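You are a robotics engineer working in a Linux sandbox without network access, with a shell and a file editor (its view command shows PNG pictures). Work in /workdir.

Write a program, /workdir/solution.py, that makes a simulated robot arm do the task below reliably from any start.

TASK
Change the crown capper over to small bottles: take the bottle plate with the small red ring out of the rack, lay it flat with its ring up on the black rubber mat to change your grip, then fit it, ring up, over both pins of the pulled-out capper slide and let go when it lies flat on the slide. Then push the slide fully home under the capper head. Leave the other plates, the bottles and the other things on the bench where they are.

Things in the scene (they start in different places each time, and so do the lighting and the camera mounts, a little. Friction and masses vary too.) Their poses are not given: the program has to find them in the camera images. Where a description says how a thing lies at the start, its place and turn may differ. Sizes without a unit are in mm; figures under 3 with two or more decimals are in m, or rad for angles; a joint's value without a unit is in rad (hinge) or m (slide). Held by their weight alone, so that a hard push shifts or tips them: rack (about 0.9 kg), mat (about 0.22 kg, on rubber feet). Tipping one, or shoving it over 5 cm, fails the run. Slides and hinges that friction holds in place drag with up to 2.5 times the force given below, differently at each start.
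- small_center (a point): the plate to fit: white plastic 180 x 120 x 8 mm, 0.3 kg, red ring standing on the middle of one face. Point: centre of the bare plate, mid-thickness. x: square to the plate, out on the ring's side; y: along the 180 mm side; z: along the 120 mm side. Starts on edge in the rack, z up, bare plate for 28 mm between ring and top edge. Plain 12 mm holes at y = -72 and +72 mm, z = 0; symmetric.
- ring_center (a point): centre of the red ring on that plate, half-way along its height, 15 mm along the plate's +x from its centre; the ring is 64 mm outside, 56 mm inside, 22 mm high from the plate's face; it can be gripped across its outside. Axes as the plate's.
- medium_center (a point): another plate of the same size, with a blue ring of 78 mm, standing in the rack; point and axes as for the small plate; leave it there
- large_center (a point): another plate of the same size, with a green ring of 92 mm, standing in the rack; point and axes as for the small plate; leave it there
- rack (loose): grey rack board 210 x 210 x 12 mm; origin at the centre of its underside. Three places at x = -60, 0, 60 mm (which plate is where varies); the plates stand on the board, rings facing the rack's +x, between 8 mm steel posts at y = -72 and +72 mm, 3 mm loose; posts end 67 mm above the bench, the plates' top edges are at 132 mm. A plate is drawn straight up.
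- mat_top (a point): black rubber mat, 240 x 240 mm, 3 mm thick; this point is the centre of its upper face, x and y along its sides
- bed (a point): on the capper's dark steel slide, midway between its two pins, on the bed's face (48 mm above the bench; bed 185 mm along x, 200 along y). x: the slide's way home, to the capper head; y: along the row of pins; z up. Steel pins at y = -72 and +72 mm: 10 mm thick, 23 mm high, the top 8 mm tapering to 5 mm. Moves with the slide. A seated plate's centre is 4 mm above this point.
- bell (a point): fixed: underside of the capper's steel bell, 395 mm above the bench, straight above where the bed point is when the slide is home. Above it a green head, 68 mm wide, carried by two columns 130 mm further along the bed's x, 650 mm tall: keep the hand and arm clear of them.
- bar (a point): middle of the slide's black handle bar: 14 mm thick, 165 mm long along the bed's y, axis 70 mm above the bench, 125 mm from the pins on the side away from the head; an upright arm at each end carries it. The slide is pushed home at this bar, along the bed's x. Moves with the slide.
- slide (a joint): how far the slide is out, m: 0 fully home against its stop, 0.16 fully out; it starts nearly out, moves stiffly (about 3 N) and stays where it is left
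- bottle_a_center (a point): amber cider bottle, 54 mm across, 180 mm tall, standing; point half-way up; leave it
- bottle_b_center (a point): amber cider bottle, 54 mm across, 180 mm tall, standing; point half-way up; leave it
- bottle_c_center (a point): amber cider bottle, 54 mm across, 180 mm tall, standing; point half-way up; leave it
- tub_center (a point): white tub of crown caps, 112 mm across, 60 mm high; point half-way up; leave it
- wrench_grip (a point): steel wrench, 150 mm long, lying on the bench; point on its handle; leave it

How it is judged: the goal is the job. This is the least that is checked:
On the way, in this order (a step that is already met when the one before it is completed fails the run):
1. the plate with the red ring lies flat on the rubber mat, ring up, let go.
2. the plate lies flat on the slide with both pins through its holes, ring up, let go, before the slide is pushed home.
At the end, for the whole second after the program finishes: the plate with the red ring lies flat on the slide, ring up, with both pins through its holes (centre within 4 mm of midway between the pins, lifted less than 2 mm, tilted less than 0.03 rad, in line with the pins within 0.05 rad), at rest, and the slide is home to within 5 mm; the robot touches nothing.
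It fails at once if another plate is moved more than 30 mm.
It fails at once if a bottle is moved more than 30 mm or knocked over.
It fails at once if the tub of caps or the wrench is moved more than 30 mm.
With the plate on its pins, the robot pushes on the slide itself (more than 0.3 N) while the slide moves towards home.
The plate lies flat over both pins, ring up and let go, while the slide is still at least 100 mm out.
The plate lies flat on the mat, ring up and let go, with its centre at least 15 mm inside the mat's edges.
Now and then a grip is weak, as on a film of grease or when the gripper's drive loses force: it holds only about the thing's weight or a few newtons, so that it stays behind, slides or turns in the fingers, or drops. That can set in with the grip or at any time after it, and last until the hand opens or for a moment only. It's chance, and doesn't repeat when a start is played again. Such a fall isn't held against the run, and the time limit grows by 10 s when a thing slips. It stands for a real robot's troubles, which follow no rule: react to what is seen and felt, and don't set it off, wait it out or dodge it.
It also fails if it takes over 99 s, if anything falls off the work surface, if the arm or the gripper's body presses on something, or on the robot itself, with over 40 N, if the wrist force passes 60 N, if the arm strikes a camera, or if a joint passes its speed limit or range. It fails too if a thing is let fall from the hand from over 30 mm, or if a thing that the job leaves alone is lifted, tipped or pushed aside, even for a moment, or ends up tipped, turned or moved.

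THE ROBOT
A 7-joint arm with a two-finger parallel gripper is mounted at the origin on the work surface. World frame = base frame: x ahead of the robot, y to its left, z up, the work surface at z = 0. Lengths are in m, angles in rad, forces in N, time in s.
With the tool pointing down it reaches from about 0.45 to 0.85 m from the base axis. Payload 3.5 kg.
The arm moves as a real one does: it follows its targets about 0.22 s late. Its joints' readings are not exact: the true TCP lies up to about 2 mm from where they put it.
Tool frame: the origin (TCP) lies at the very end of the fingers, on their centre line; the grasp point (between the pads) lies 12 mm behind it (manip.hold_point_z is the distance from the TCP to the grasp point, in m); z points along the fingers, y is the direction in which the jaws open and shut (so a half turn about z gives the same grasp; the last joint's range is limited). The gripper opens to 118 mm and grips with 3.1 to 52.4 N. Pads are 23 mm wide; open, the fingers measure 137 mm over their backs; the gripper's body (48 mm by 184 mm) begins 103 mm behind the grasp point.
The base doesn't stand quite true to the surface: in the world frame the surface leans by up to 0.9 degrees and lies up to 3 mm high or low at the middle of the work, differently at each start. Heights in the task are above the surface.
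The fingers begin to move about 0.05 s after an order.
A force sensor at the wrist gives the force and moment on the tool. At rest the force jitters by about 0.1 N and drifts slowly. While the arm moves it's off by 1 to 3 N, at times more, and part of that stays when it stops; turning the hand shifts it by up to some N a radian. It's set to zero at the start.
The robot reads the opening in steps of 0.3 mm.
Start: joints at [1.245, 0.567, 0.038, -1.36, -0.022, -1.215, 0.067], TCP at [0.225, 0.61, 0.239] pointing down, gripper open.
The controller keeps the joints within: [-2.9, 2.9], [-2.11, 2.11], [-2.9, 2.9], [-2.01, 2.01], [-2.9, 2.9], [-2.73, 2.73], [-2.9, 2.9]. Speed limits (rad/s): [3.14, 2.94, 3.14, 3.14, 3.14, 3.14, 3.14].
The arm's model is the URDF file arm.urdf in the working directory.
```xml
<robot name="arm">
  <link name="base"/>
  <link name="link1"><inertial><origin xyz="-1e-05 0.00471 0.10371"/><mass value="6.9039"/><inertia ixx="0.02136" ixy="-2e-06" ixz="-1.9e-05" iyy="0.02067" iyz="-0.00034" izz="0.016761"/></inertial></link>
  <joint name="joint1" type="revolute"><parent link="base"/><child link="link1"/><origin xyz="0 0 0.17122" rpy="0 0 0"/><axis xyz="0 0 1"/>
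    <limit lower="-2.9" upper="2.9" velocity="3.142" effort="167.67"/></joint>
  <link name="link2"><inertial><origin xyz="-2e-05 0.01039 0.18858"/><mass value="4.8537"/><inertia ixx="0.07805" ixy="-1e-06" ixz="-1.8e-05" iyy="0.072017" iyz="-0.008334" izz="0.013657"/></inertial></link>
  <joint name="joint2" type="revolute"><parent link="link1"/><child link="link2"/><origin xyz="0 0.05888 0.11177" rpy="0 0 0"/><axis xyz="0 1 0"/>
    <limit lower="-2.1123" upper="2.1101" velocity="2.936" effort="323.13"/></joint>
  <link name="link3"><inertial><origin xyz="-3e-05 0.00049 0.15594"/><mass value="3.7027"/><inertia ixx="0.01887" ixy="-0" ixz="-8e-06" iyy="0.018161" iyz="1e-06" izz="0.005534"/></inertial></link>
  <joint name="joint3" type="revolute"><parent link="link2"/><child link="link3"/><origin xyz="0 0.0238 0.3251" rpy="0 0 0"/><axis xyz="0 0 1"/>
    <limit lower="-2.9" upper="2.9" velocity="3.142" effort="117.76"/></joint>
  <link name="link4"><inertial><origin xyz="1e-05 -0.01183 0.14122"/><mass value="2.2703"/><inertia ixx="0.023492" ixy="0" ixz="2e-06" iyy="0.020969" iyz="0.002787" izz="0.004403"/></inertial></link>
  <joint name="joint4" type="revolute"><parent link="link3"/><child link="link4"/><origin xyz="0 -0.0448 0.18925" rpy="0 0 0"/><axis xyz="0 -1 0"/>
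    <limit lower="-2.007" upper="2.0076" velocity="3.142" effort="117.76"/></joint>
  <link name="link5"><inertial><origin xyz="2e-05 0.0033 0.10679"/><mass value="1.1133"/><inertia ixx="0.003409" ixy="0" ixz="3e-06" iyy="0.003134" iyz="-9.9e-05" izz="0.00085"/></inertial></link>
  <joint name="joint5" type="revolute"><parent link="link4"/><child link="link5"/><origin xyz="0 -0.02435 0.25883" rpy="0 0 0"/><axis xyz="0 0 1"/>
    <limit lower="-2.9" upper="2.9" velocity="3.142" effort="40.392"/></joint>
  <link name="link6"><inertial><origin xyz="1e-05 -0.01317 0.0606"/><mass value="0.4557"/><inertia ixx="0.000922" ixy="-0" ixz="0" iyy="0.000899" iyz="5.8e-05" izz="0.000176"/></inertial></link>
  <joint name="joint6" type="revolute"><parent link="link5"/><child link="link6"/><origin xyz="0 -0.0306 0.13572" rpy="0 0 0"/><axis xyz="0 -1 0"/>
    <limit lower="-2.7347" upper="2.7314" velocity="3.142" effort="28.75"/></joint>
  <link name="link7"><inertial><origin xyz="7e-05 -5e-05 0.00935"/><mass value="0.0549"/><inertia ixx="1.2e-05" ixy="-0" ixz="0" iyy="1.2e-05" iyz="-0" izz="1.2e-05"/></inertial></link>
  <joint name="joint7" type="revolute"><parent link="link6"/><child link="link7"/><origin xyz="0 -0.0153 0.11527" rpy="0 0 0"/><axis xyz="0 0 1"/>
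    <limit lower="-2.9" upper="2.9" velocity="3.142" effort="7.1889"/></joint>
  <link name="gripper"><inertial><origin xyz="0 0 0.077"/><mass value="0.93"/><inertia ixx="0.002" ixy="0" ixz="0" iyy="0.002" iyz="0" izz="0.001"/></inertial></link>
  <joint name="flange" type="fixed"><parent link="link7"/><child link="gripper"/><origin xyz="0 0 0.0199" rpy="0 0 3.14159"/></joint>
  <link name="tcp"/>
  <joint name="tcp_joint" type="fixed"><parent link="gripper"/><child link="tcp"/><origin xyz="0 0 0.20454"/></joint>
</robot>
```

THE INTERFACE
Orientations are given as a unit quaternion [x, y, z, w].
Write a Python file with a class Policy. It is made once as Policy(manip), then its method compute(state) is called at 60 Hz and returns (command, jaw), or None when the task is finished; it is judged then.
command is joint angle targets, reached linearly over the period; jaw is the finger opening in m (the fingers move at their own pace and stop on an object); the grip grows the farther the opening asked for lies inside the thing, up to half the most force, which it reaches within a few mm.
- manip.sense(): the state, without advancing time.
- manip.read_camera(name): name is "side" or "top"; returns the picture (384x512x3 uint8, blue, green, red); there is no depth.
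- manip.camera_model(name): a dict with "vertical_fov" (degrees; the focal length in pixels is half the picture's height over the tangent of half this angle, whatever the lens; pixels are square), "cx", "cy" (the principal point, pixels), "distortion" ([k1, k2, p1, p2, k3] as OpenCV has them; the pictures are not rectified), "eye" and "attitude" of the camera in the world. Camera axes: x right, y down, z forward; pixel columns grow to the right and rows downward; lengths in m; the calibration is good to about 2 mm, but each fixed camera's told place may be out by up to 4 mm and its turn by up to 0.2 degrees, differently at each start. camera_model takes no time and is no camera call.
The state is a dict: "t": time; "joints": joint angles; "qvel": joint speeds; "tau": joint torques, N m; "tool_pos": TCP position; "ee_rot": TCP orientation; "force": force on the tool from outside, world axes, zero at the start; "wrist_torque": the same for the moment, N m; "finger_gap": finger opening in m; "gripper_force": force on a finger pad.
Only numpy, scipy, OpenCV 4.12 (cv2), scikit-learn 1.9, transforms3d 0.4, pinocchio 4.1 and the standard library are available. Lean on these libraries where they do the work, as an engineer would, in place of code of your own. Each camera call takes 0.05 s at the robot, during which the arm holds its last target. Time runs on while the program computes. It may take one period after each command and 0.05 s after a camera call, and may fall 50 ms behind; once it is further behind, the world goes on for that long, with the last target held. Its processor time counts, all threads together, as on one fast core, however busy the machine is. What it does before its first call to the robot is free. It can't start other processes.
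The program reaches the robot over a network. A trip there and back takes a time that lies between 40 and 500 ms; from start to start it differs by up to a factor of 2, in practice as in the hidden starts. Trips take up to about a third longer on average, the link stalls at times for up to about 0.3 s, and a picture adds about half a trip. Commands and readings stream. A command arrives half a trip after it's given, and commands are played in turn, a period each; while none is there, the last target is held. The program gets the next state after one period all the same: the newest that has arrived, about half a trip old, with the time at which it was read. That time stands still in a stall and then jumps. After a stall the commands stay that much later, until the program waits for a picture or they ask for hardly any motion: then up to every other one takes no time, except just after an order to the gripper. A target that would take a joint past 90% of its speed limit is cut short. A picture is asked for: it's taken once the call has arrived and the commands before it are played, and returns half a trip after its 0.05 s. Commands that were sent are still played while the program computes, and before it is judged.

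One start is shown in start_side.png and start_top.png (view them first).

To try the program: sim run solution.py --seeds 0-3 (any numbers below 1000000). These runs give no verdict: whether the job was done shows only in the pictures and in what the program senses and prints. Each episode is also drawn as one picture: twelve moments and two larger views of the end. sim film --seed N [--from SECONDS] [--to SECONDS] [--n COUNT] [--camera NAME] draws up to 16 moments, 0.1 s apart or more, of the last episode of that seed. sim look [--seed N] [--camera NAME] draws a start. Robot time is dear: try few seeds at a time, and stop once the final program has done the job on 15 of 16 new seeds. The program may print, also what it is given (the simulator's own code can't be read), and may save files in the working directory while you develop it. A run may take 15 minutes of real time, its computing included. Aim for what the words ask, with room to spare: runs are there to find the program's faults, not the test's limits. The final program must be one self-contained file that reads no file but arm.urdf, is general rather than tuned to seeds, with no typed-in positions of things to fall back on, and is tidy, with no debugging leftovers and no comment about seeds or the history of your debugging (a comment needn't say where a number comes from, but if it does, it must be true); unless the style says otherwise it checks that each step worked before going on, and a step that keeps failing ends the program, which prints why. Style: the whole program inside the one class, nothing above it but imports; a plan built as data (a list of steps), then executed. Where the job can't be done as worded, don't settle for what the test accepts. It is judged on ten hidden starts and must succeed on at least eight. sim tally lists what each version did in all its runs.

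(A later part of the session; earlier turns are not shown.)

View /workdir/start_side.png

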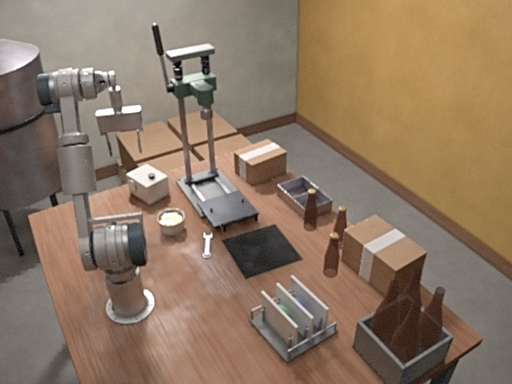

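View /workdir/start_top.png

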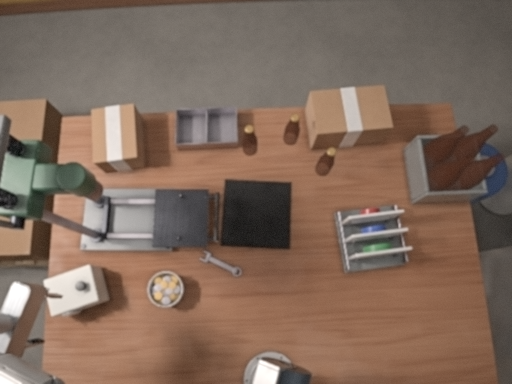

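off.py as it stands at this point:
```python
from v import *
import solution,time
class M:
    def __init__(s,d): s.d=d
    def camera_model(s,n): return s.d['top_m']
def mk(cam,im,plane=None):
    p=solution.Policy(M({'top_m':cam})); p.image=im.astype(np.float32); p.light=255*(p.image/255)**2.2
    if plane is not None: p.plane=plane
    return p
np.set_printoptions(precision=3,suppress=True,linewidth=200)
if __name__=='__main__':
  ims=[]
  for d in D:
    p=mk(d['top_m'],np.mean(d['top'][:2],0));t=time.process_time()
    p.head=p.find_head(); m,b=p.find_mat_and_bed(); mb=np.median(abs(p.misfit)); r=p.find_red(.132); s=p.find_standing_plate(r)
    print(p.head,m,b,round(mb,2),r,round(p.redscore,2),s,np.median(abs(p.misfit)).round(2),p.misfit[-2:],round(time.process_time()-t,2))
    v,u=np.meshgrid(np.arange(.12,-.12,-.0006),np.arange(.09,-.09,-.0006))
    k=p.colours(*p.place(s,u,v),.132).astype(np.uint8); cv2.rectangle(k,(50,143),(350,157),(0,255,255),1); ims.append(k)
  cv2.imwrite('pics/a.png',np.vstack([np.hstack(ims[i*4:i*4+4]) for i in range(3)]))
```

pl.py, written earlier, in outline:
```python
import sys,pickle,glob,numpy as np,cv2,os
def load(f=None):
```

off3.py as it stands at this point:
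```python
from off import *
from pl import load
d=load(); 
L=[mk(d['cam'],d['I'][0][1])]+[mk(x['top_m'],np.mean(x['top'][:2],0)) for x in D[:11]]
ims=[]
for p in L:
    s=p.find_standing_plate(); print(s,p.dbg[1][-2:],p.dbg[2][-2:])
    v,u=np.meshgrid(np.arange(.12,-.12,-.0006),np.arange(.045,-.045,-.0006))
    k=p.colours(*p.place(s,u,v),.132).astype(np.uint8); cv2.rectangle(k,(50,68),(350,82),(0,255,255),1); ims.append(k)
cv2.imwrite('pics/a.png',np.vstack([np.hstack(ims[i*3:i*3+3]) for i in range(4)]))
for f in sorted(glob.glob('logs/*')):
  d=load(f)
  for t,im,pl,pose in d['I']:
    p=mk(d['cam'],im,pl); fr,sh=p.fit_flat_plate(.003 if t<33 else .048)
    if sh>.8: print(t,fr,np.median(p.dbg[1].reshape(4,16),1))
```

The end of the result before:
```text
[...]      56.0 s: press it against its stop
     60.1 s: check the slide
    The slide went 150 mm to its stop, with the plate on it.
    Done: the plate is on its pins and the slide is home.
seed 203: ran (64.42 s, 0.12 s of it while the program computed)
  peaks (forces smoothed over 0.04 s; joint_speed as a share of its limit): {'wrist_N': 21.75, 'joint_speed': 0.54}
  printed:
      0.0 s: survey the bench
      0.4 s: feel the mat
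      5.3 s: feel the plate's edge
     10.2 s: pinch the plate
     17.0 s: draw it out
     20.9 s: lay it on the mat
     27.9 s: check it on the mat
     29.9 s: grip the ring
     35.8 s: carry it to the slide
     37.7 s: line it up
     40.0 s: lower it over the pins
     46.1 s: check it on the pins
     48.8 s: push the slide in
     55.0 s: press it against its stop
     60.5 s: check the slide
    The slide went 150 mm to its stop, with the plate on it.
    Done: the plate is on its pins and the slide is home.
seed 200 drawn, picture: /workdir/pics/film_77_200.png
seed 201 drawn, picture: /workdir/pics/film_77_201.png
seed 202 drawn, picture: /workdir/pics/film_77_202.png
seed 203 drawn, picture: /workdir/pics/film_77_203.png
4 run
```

```bash
cd /workdir; sim run solution.py --seeds 204-209 | grep -v " s: [^c]\| s: c[ha]" ; sim run solution.py --seeds 210-215 | grep -v " s: [^c]\| s: c[ha]"; python3 - <<'E'
import cv2,glob,numpy as np
ims=[]
for s in range(200,216):
    im=cv2.imread(sorted(glob.glob(f'pics/film_*_{s}.png'))[-1]); k=im[675+90:675+400,:600].copy(); cv2.putText(k,str(s),(500,300),0,1,(0,255,255),2); ims.append(k)
for n in (0,1): cv2.imwrite(f'pics/end{n}.png',cv2.resize(np.vstack([np.hstack(ims[n*8+i:n*8+i+2]) for i in range(0,8,2)]),None,fx=1.35,fy=1.35,interpolation=cv2.INTER_CUBIC))
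E
```

View /workdir/pics/end0.png

View /workdir/pics/end1.png

```text
seed 204: ran (63.85 s, 0.22 s of it while the program computed)
  peaks (forces smoothed over 0.04 s; joint_speed as a share of its limit): {'wrist_N': 32.22, 'joint_speed': 0.53}
  printed:
    The slide went 144 mm to its stop, with the plate on it.
    Done: the plate is on its pins and the slide is home.
seed 205: ran (62.68 s, 0.17 s of it while the program computed)
  peaks (forces smoothed over 0.04 s; joint_speed as a share of its limit): {'wrist_N': 19.12, 'joint_speed': 0.54}
  printed:
    The slide went 153 mm to its stop, with the plate on it.
    Done: the plate is on its pins and the slide is home.
seed 206: ran (64.69 s, 0.13 s of it while the program computed)
  peaks (forces smoothed over 0.04 s; joint_speed as a share of its limit): {'wrist_N': 20.13, 'joint_speed': 0.54}
  printed:
    The slide went 158 mm to its stop, with the plate on it.
    Done: the plate is on its pins and the slide is home.
seed 207: ran (67.33 s, 0.18 s of it while the program computed)
  peaks (forces smoothed over 0.04 s; joint_speed as a share of its limit): {'wrist_N': 21.82, 'joint_speed': 0.54}
  printed:
    The slide went 157 mm to its stop, with the plate on it.
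    Done: the plate is on its pins and the slide is home.
seed 208: ran (68.21 s, 0.16 s of it while the program computed)
  peaks (forces smoothed over 0.04 s; joint_speed as a share of its limit): {'wrist_N': 29.22, 'joint_speed': 0.54}
  printed:
    The slide went 159 mm to its stop, with the plate on it.
    Done: the plate is on its pins and the slide is home.
seed 209: ran (65.59 s, 0.09 s of it while the program computed)
  peaks (forces smoothed over 0.04 s; joint_speed as a share of its limit): {'wrist_N': 20.04, 'joint_speed': 0.54}
  printed:
    The slide went 145 mm to its stop, with the plate on it.
    Done: the plate is on its pins and the slide is home.
seed 204 drawn, picture: /workdir/pics/film_83_204.png
seed 205 drawn, picture: /workdir/pics/film_83_205.png
seed 206 drawn, picture: /workdir/pics/film_83_206.png
seed 207 drawn, picture: /workdir/pics/film_83_207.png
seed 208 drawn, picture: /workdir/pics/film_83_208.png
seed 209 drawn, picture: /workdir/pics/film_83_209.png
6 run
seed 210: ran (67.58 s, 0.2 s of it while the program computed)
  peaks (forces smoothed over 0.04 s; joint_speed as a share of its limit): {'wrist_N': 22.41, 'joint_speed': 0.54}
  printed:
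    The slide went 145 mm to its stop, with the plate on it.
    Done: the plate is on its pins and the slide is home.
seed 211: ran (65.12 s, 0.17 s of it while the program computed)
  peaks (forces smoothed over 0.04 s; joint_speed as a share of its limit): {'wrist_N': 24.65, 'joint_speed': 0.54}
  printed:
    The slide went 151 mm to its stop, with the plate on it.
    Done: the plate is on its pins and the slide is home.
seed 212: ran (65.22 s, 0.13 s of it while the program computed)
  peaks (forces smoothed over 0.04 s; joint_speed as a share of its limit): {'wrist_N': 20.42, 'joint_speed': 0.54}
  printed:
    The slide went 147 mm to its stop, with the plate on it.
    Done: the plate is on its pins and the slide is home.
seed 213: ran (65.5 s, 0.21 s of it while the program computed)
  peaks (forces smoothed over 0.04 s; joint_speed as a share of its limit): {'wrist_N': 21.54, 'joint_speed': 0.54}
  printed:
    The slide went 150 mm to its stop, with the plate on it.
    Done: the plate is on its pins and the slide is home.
seed 214: ran (66.35 s, 0.13 s of it while the program computed)
  peaks (forces smoothed over 0.04 s; joint_speed as a share of its limit): {'wrist_N': 18.21, 'joint_speed': 0.54}
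  printed:
    The slide went 151 mm to its stop, with the plate on it.
    Done: the plate is on its pins and the slide is home.
seed 215: ran (63.78 s, 0.12 s of it while the program computed)
  peaks (forces smoothed over 0.04 s; joint_speed as a share of its limit): {'wrist_N': 23.85, 'joint_speed': 0.54}
  printed:
    The slide went 152 mm to its stop, with the plate on it.
    Done: the plate is on its pins and the slide is home.
seed 210 drawn, picture: /workdir/pics/film_89_210.png
seed 211 drawn, picture: /workdir/pics/film_89_211.png
seed 212 drawn, picture: /workdir/pics/film_89_212.png
seed 213 drawn, picture: /workdir/pics/film_89_213.png
seed 214 drawn, picture: /workdir/pics/film_89_214.png
seed 215 drawn, picture: /workdir/pics/film_89_215.png
6 run
```

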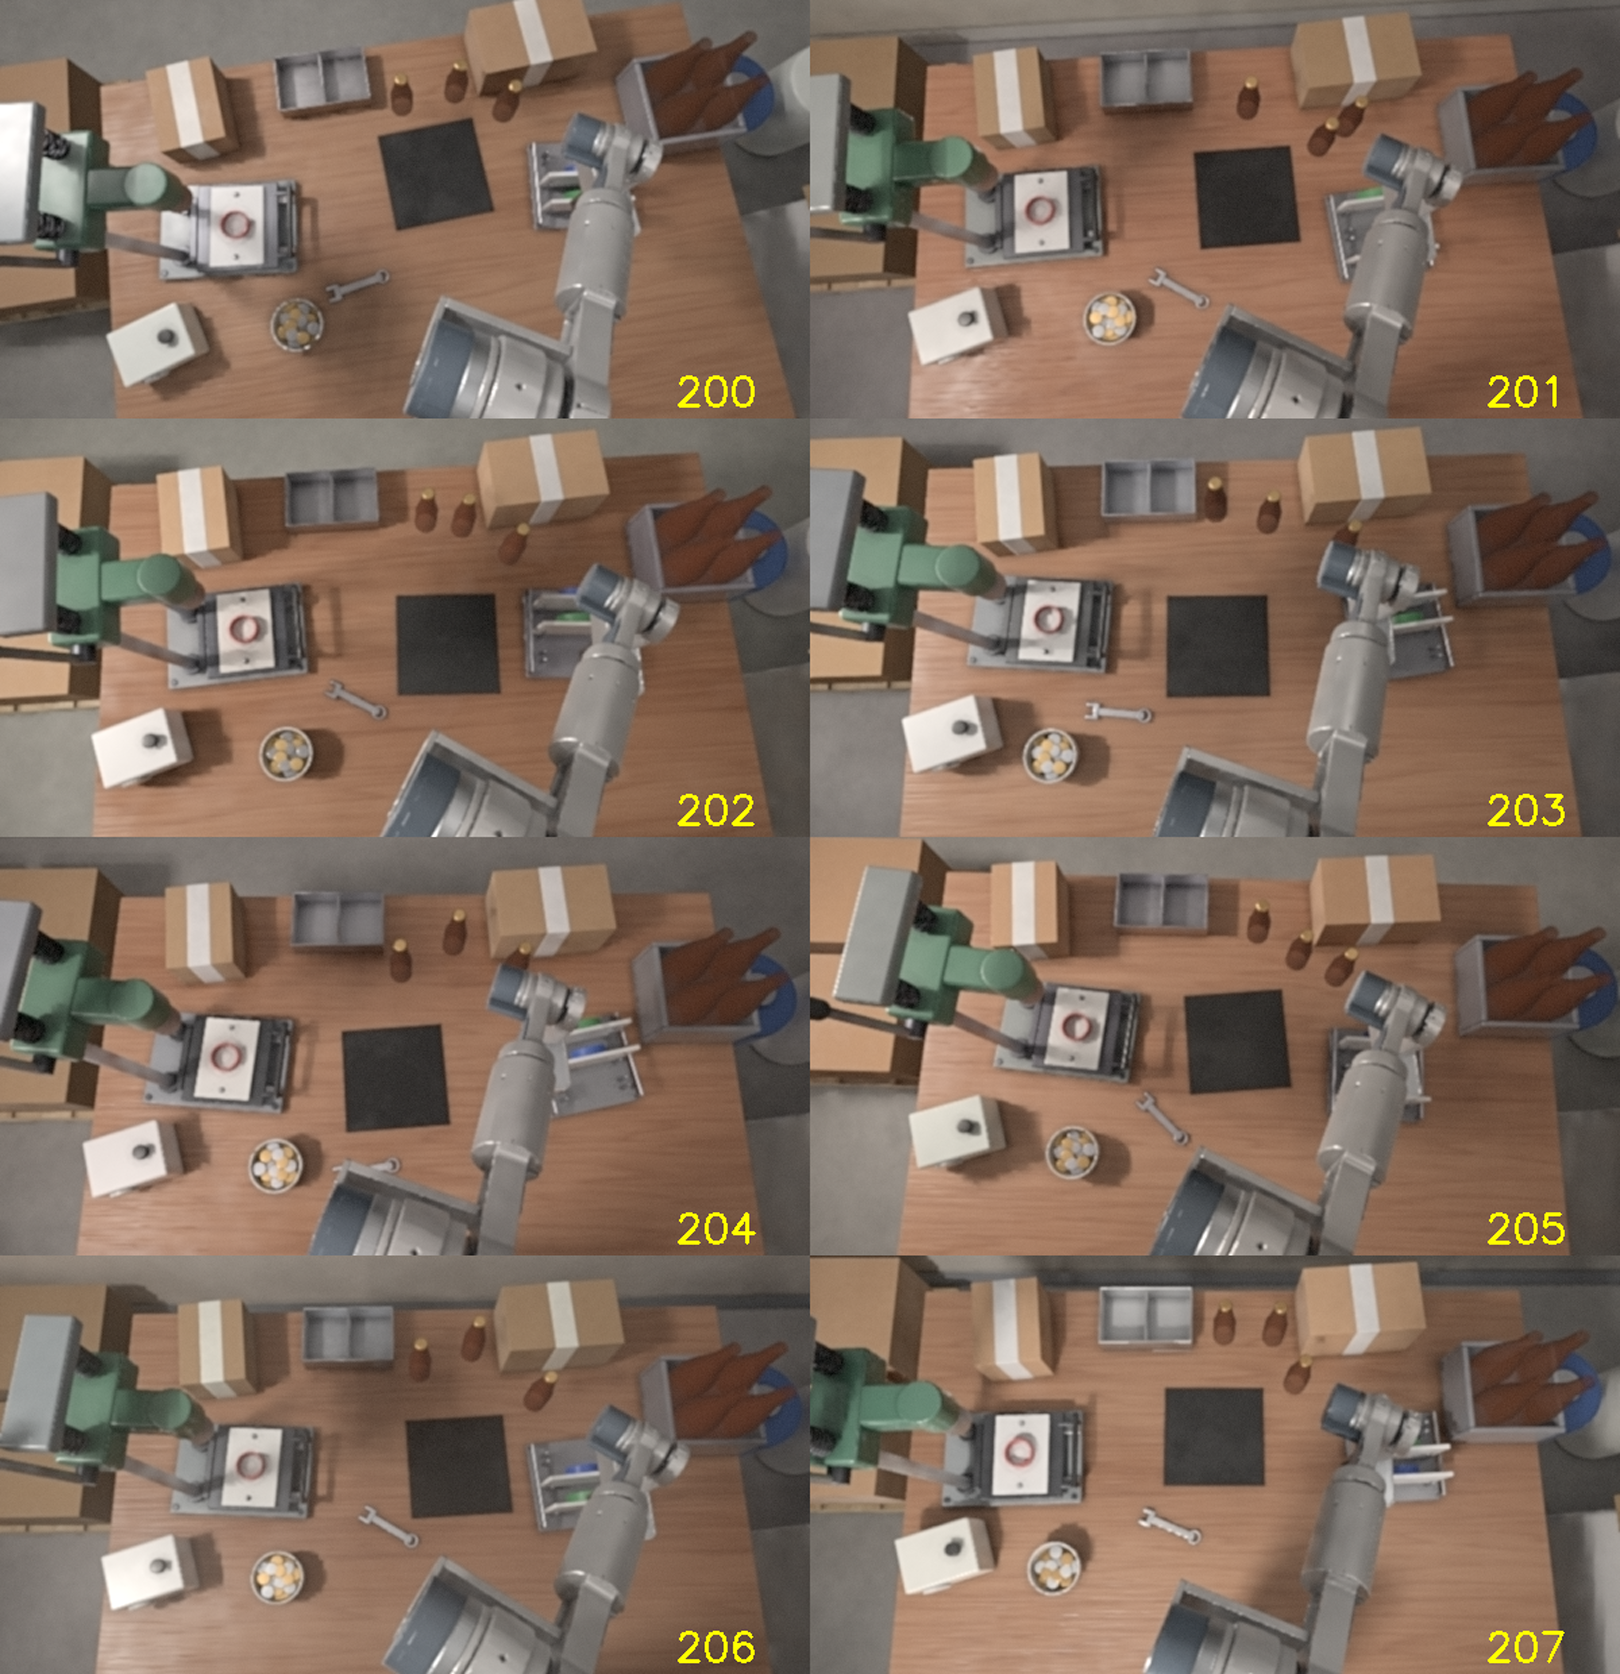

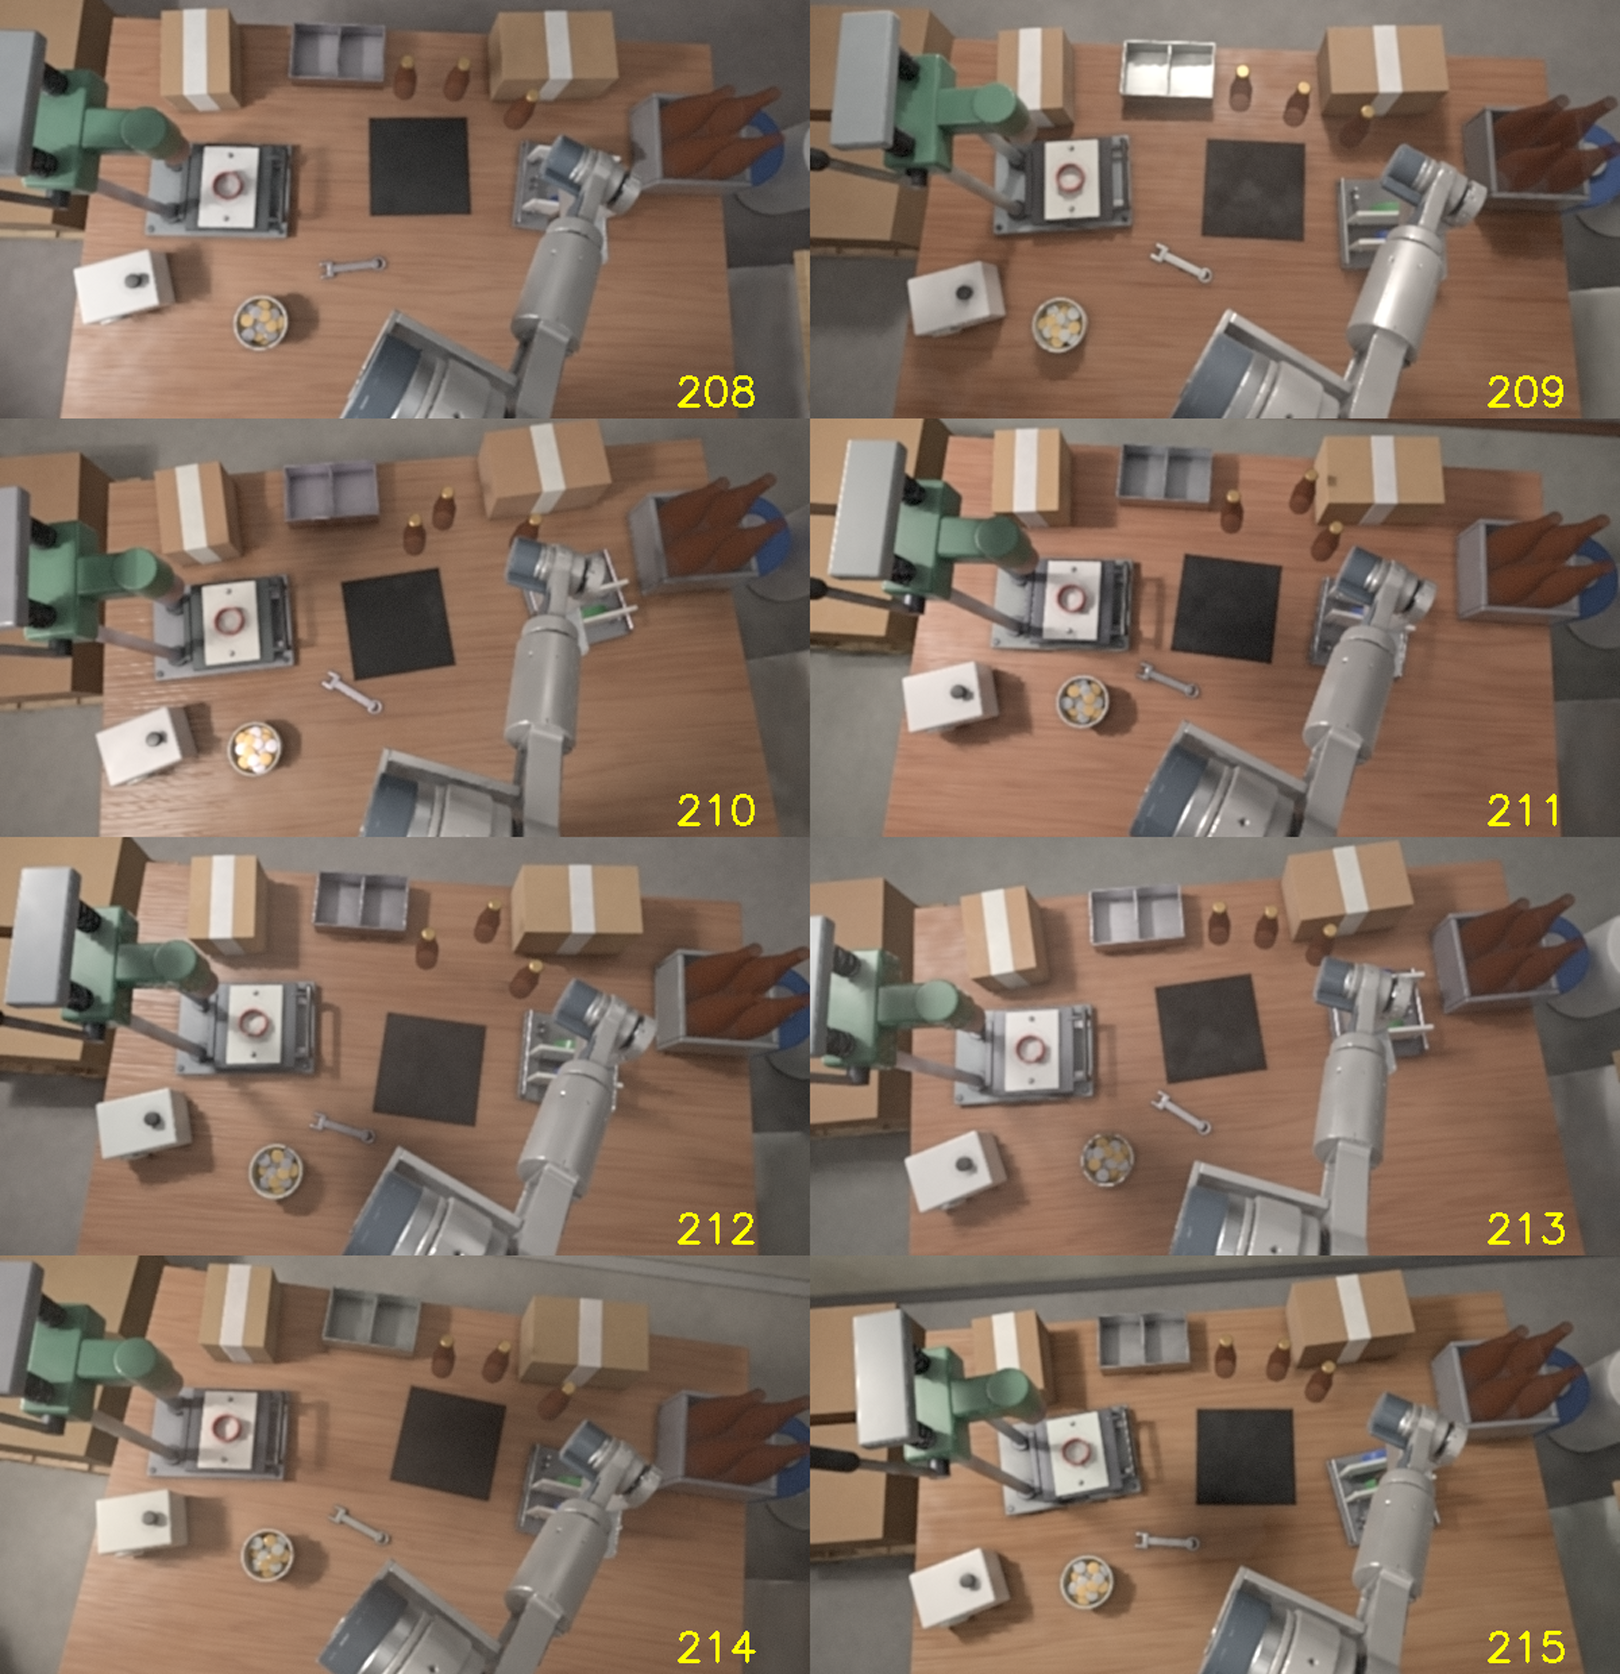

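```bash
cd /workdir; python3 - <<'E'
from off import *
from pl import load
ims=[]
for f in sorted(glob.glob('logs/*')):
    d=load(f);t,im,pl,_=d['I'][-1]; p=mk(d['cam'],im,pl); fr=p.find_flat_plate(.048)
    if fr is None or np.linalg.norm(fr[:2]-d['bed'][:2])<.12 or fr[1]<.3: continue
    tr=np.linalg.norm(fr[:2]-d['bed'][:2]); fr[2]=d['bed'][2]
    u,v=np.meshgrid(np.arange(.22,-.17,-.0006),np.arange(.13,.0,-.0006)); k=(p.colours(*p.place(fr,u,v),.03)*1.3).clip(0,255).astype('uint8')
    for x in (50,150,580): cv2.line(k,(x,0),(x,220),(0,255,255),1)
    cv2.putText(k,'%.0f'%(tr*1e3),(300,30),0,1,(0,0,255),2); ims.append((tr,k))
ims=[k for _,k in sorted(ims,key=lambda a:a[0])]; cv2.imwrite('pics/a.png',np.hstack([np.vstack(ims[:4]),np.vstack(ims[-4:])]))
E
sim tally | tail -30; grep -c . solution.py; grep -n "open(\|DBG\|seed" solution.py
```

View /workdir/pics/a.png

```text
versions 1-3: 13 runs
version 4, dev.py: 1 runs, on seeds 2; peak wrist force 24 N, highest fall 0 mm, largest shift of a thing to be left alone 0 mm
version 5, dev.py: 1 runs, on seeds 20; peak wrist force 39 N, highest fall 0 mm, largest shift of a thing to be left alone 1 mm
version 6, dev.py: 4 runs, on seeds 21-24; peak wrist force 50 N, highest fall 1 mm, largest shift of a thing to be left alone 3 mm
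version 7, cap.py: 40 runs, on seeds 100-139; peak wrist force 0 N, highest fall 0 mm, largest shift of a thing to be left alone 0 mm
version 8, dev.py: 4 runs, on seeds 21-22,25-26; peak wrist force 39 N, highest fall 0 mm, largest shift of a thing to be left alone 3 mm
version 9, dev.py: 4 runs, on seeds 24-25,27-28; peak wrist force 24 N, highest fall 0 mm, largest shift of a thing to be left alone 2 mm
version 10, ia.py: 1 runs, on seeds 31; peak wrist force 18 N, highest fall 28 mm, largest shift of a thing to be left alone 4 mm
version 11, ib.py: 1 runs, on seeds 32; peak wrist force 25 N, highest fall 13 mm, largest shift of a thing to be left alone 0 mm
version 12, ic.py: 1 runs, on seeds 33; peak wrist force 19 N, highest fall 64 mm, largest shift of a thing to be left alone 0 mm
version 13, id.py: 1 runs, on seeds 34; peak wrist force 20 N, highest fall 14 mm, largest shift of a thing to be left alone 0 mm
version 14, ic.py: 2 runs, on seeds 31,33; peak wrist force 26 N, highest fall 0 mm, largest shift of a thing to be left alone 0 mm
version 15, solution.py as it stands: 16 runs, on seeds 200-215; peak wrist force 32 N, highest fall 0 mm, largest shift of a thing to be left alone 1 mm
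678
```

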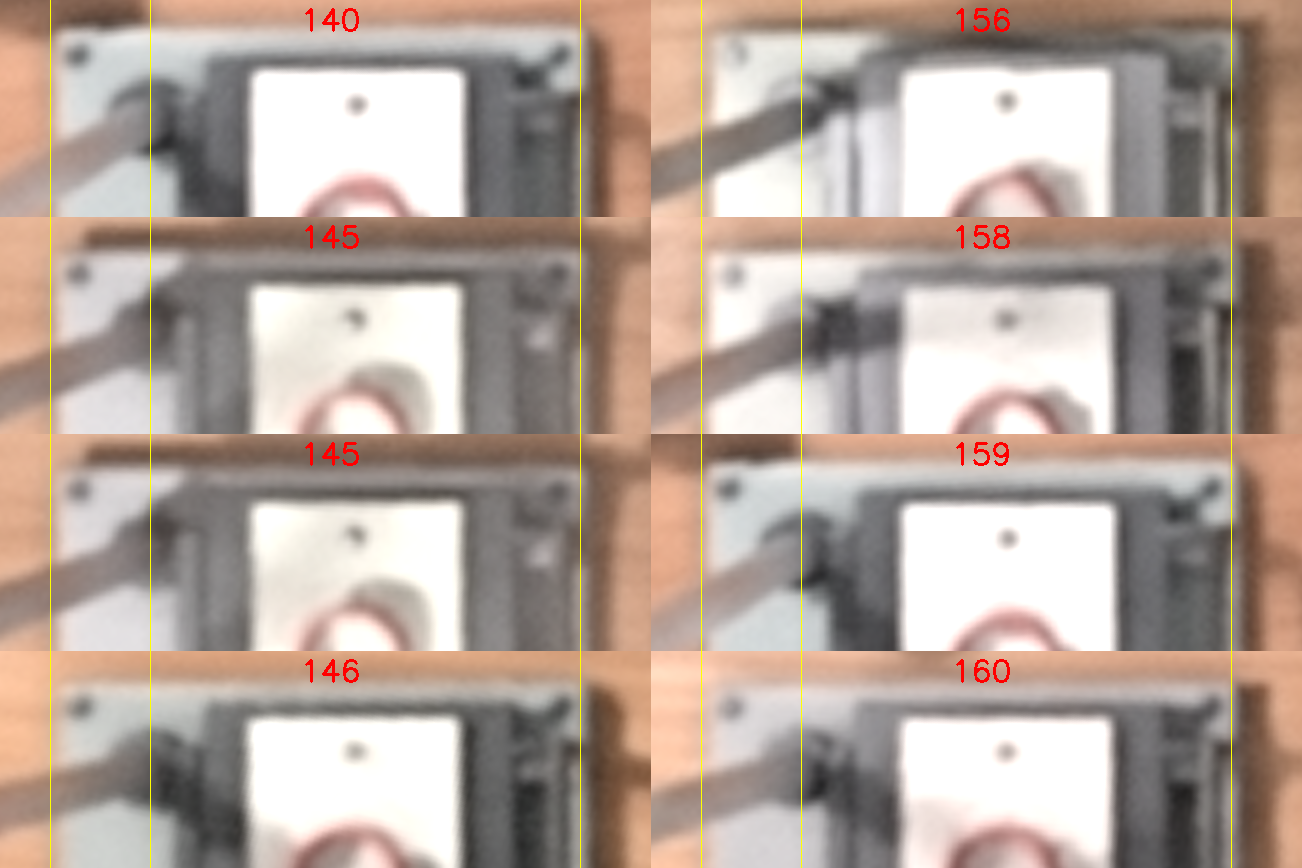

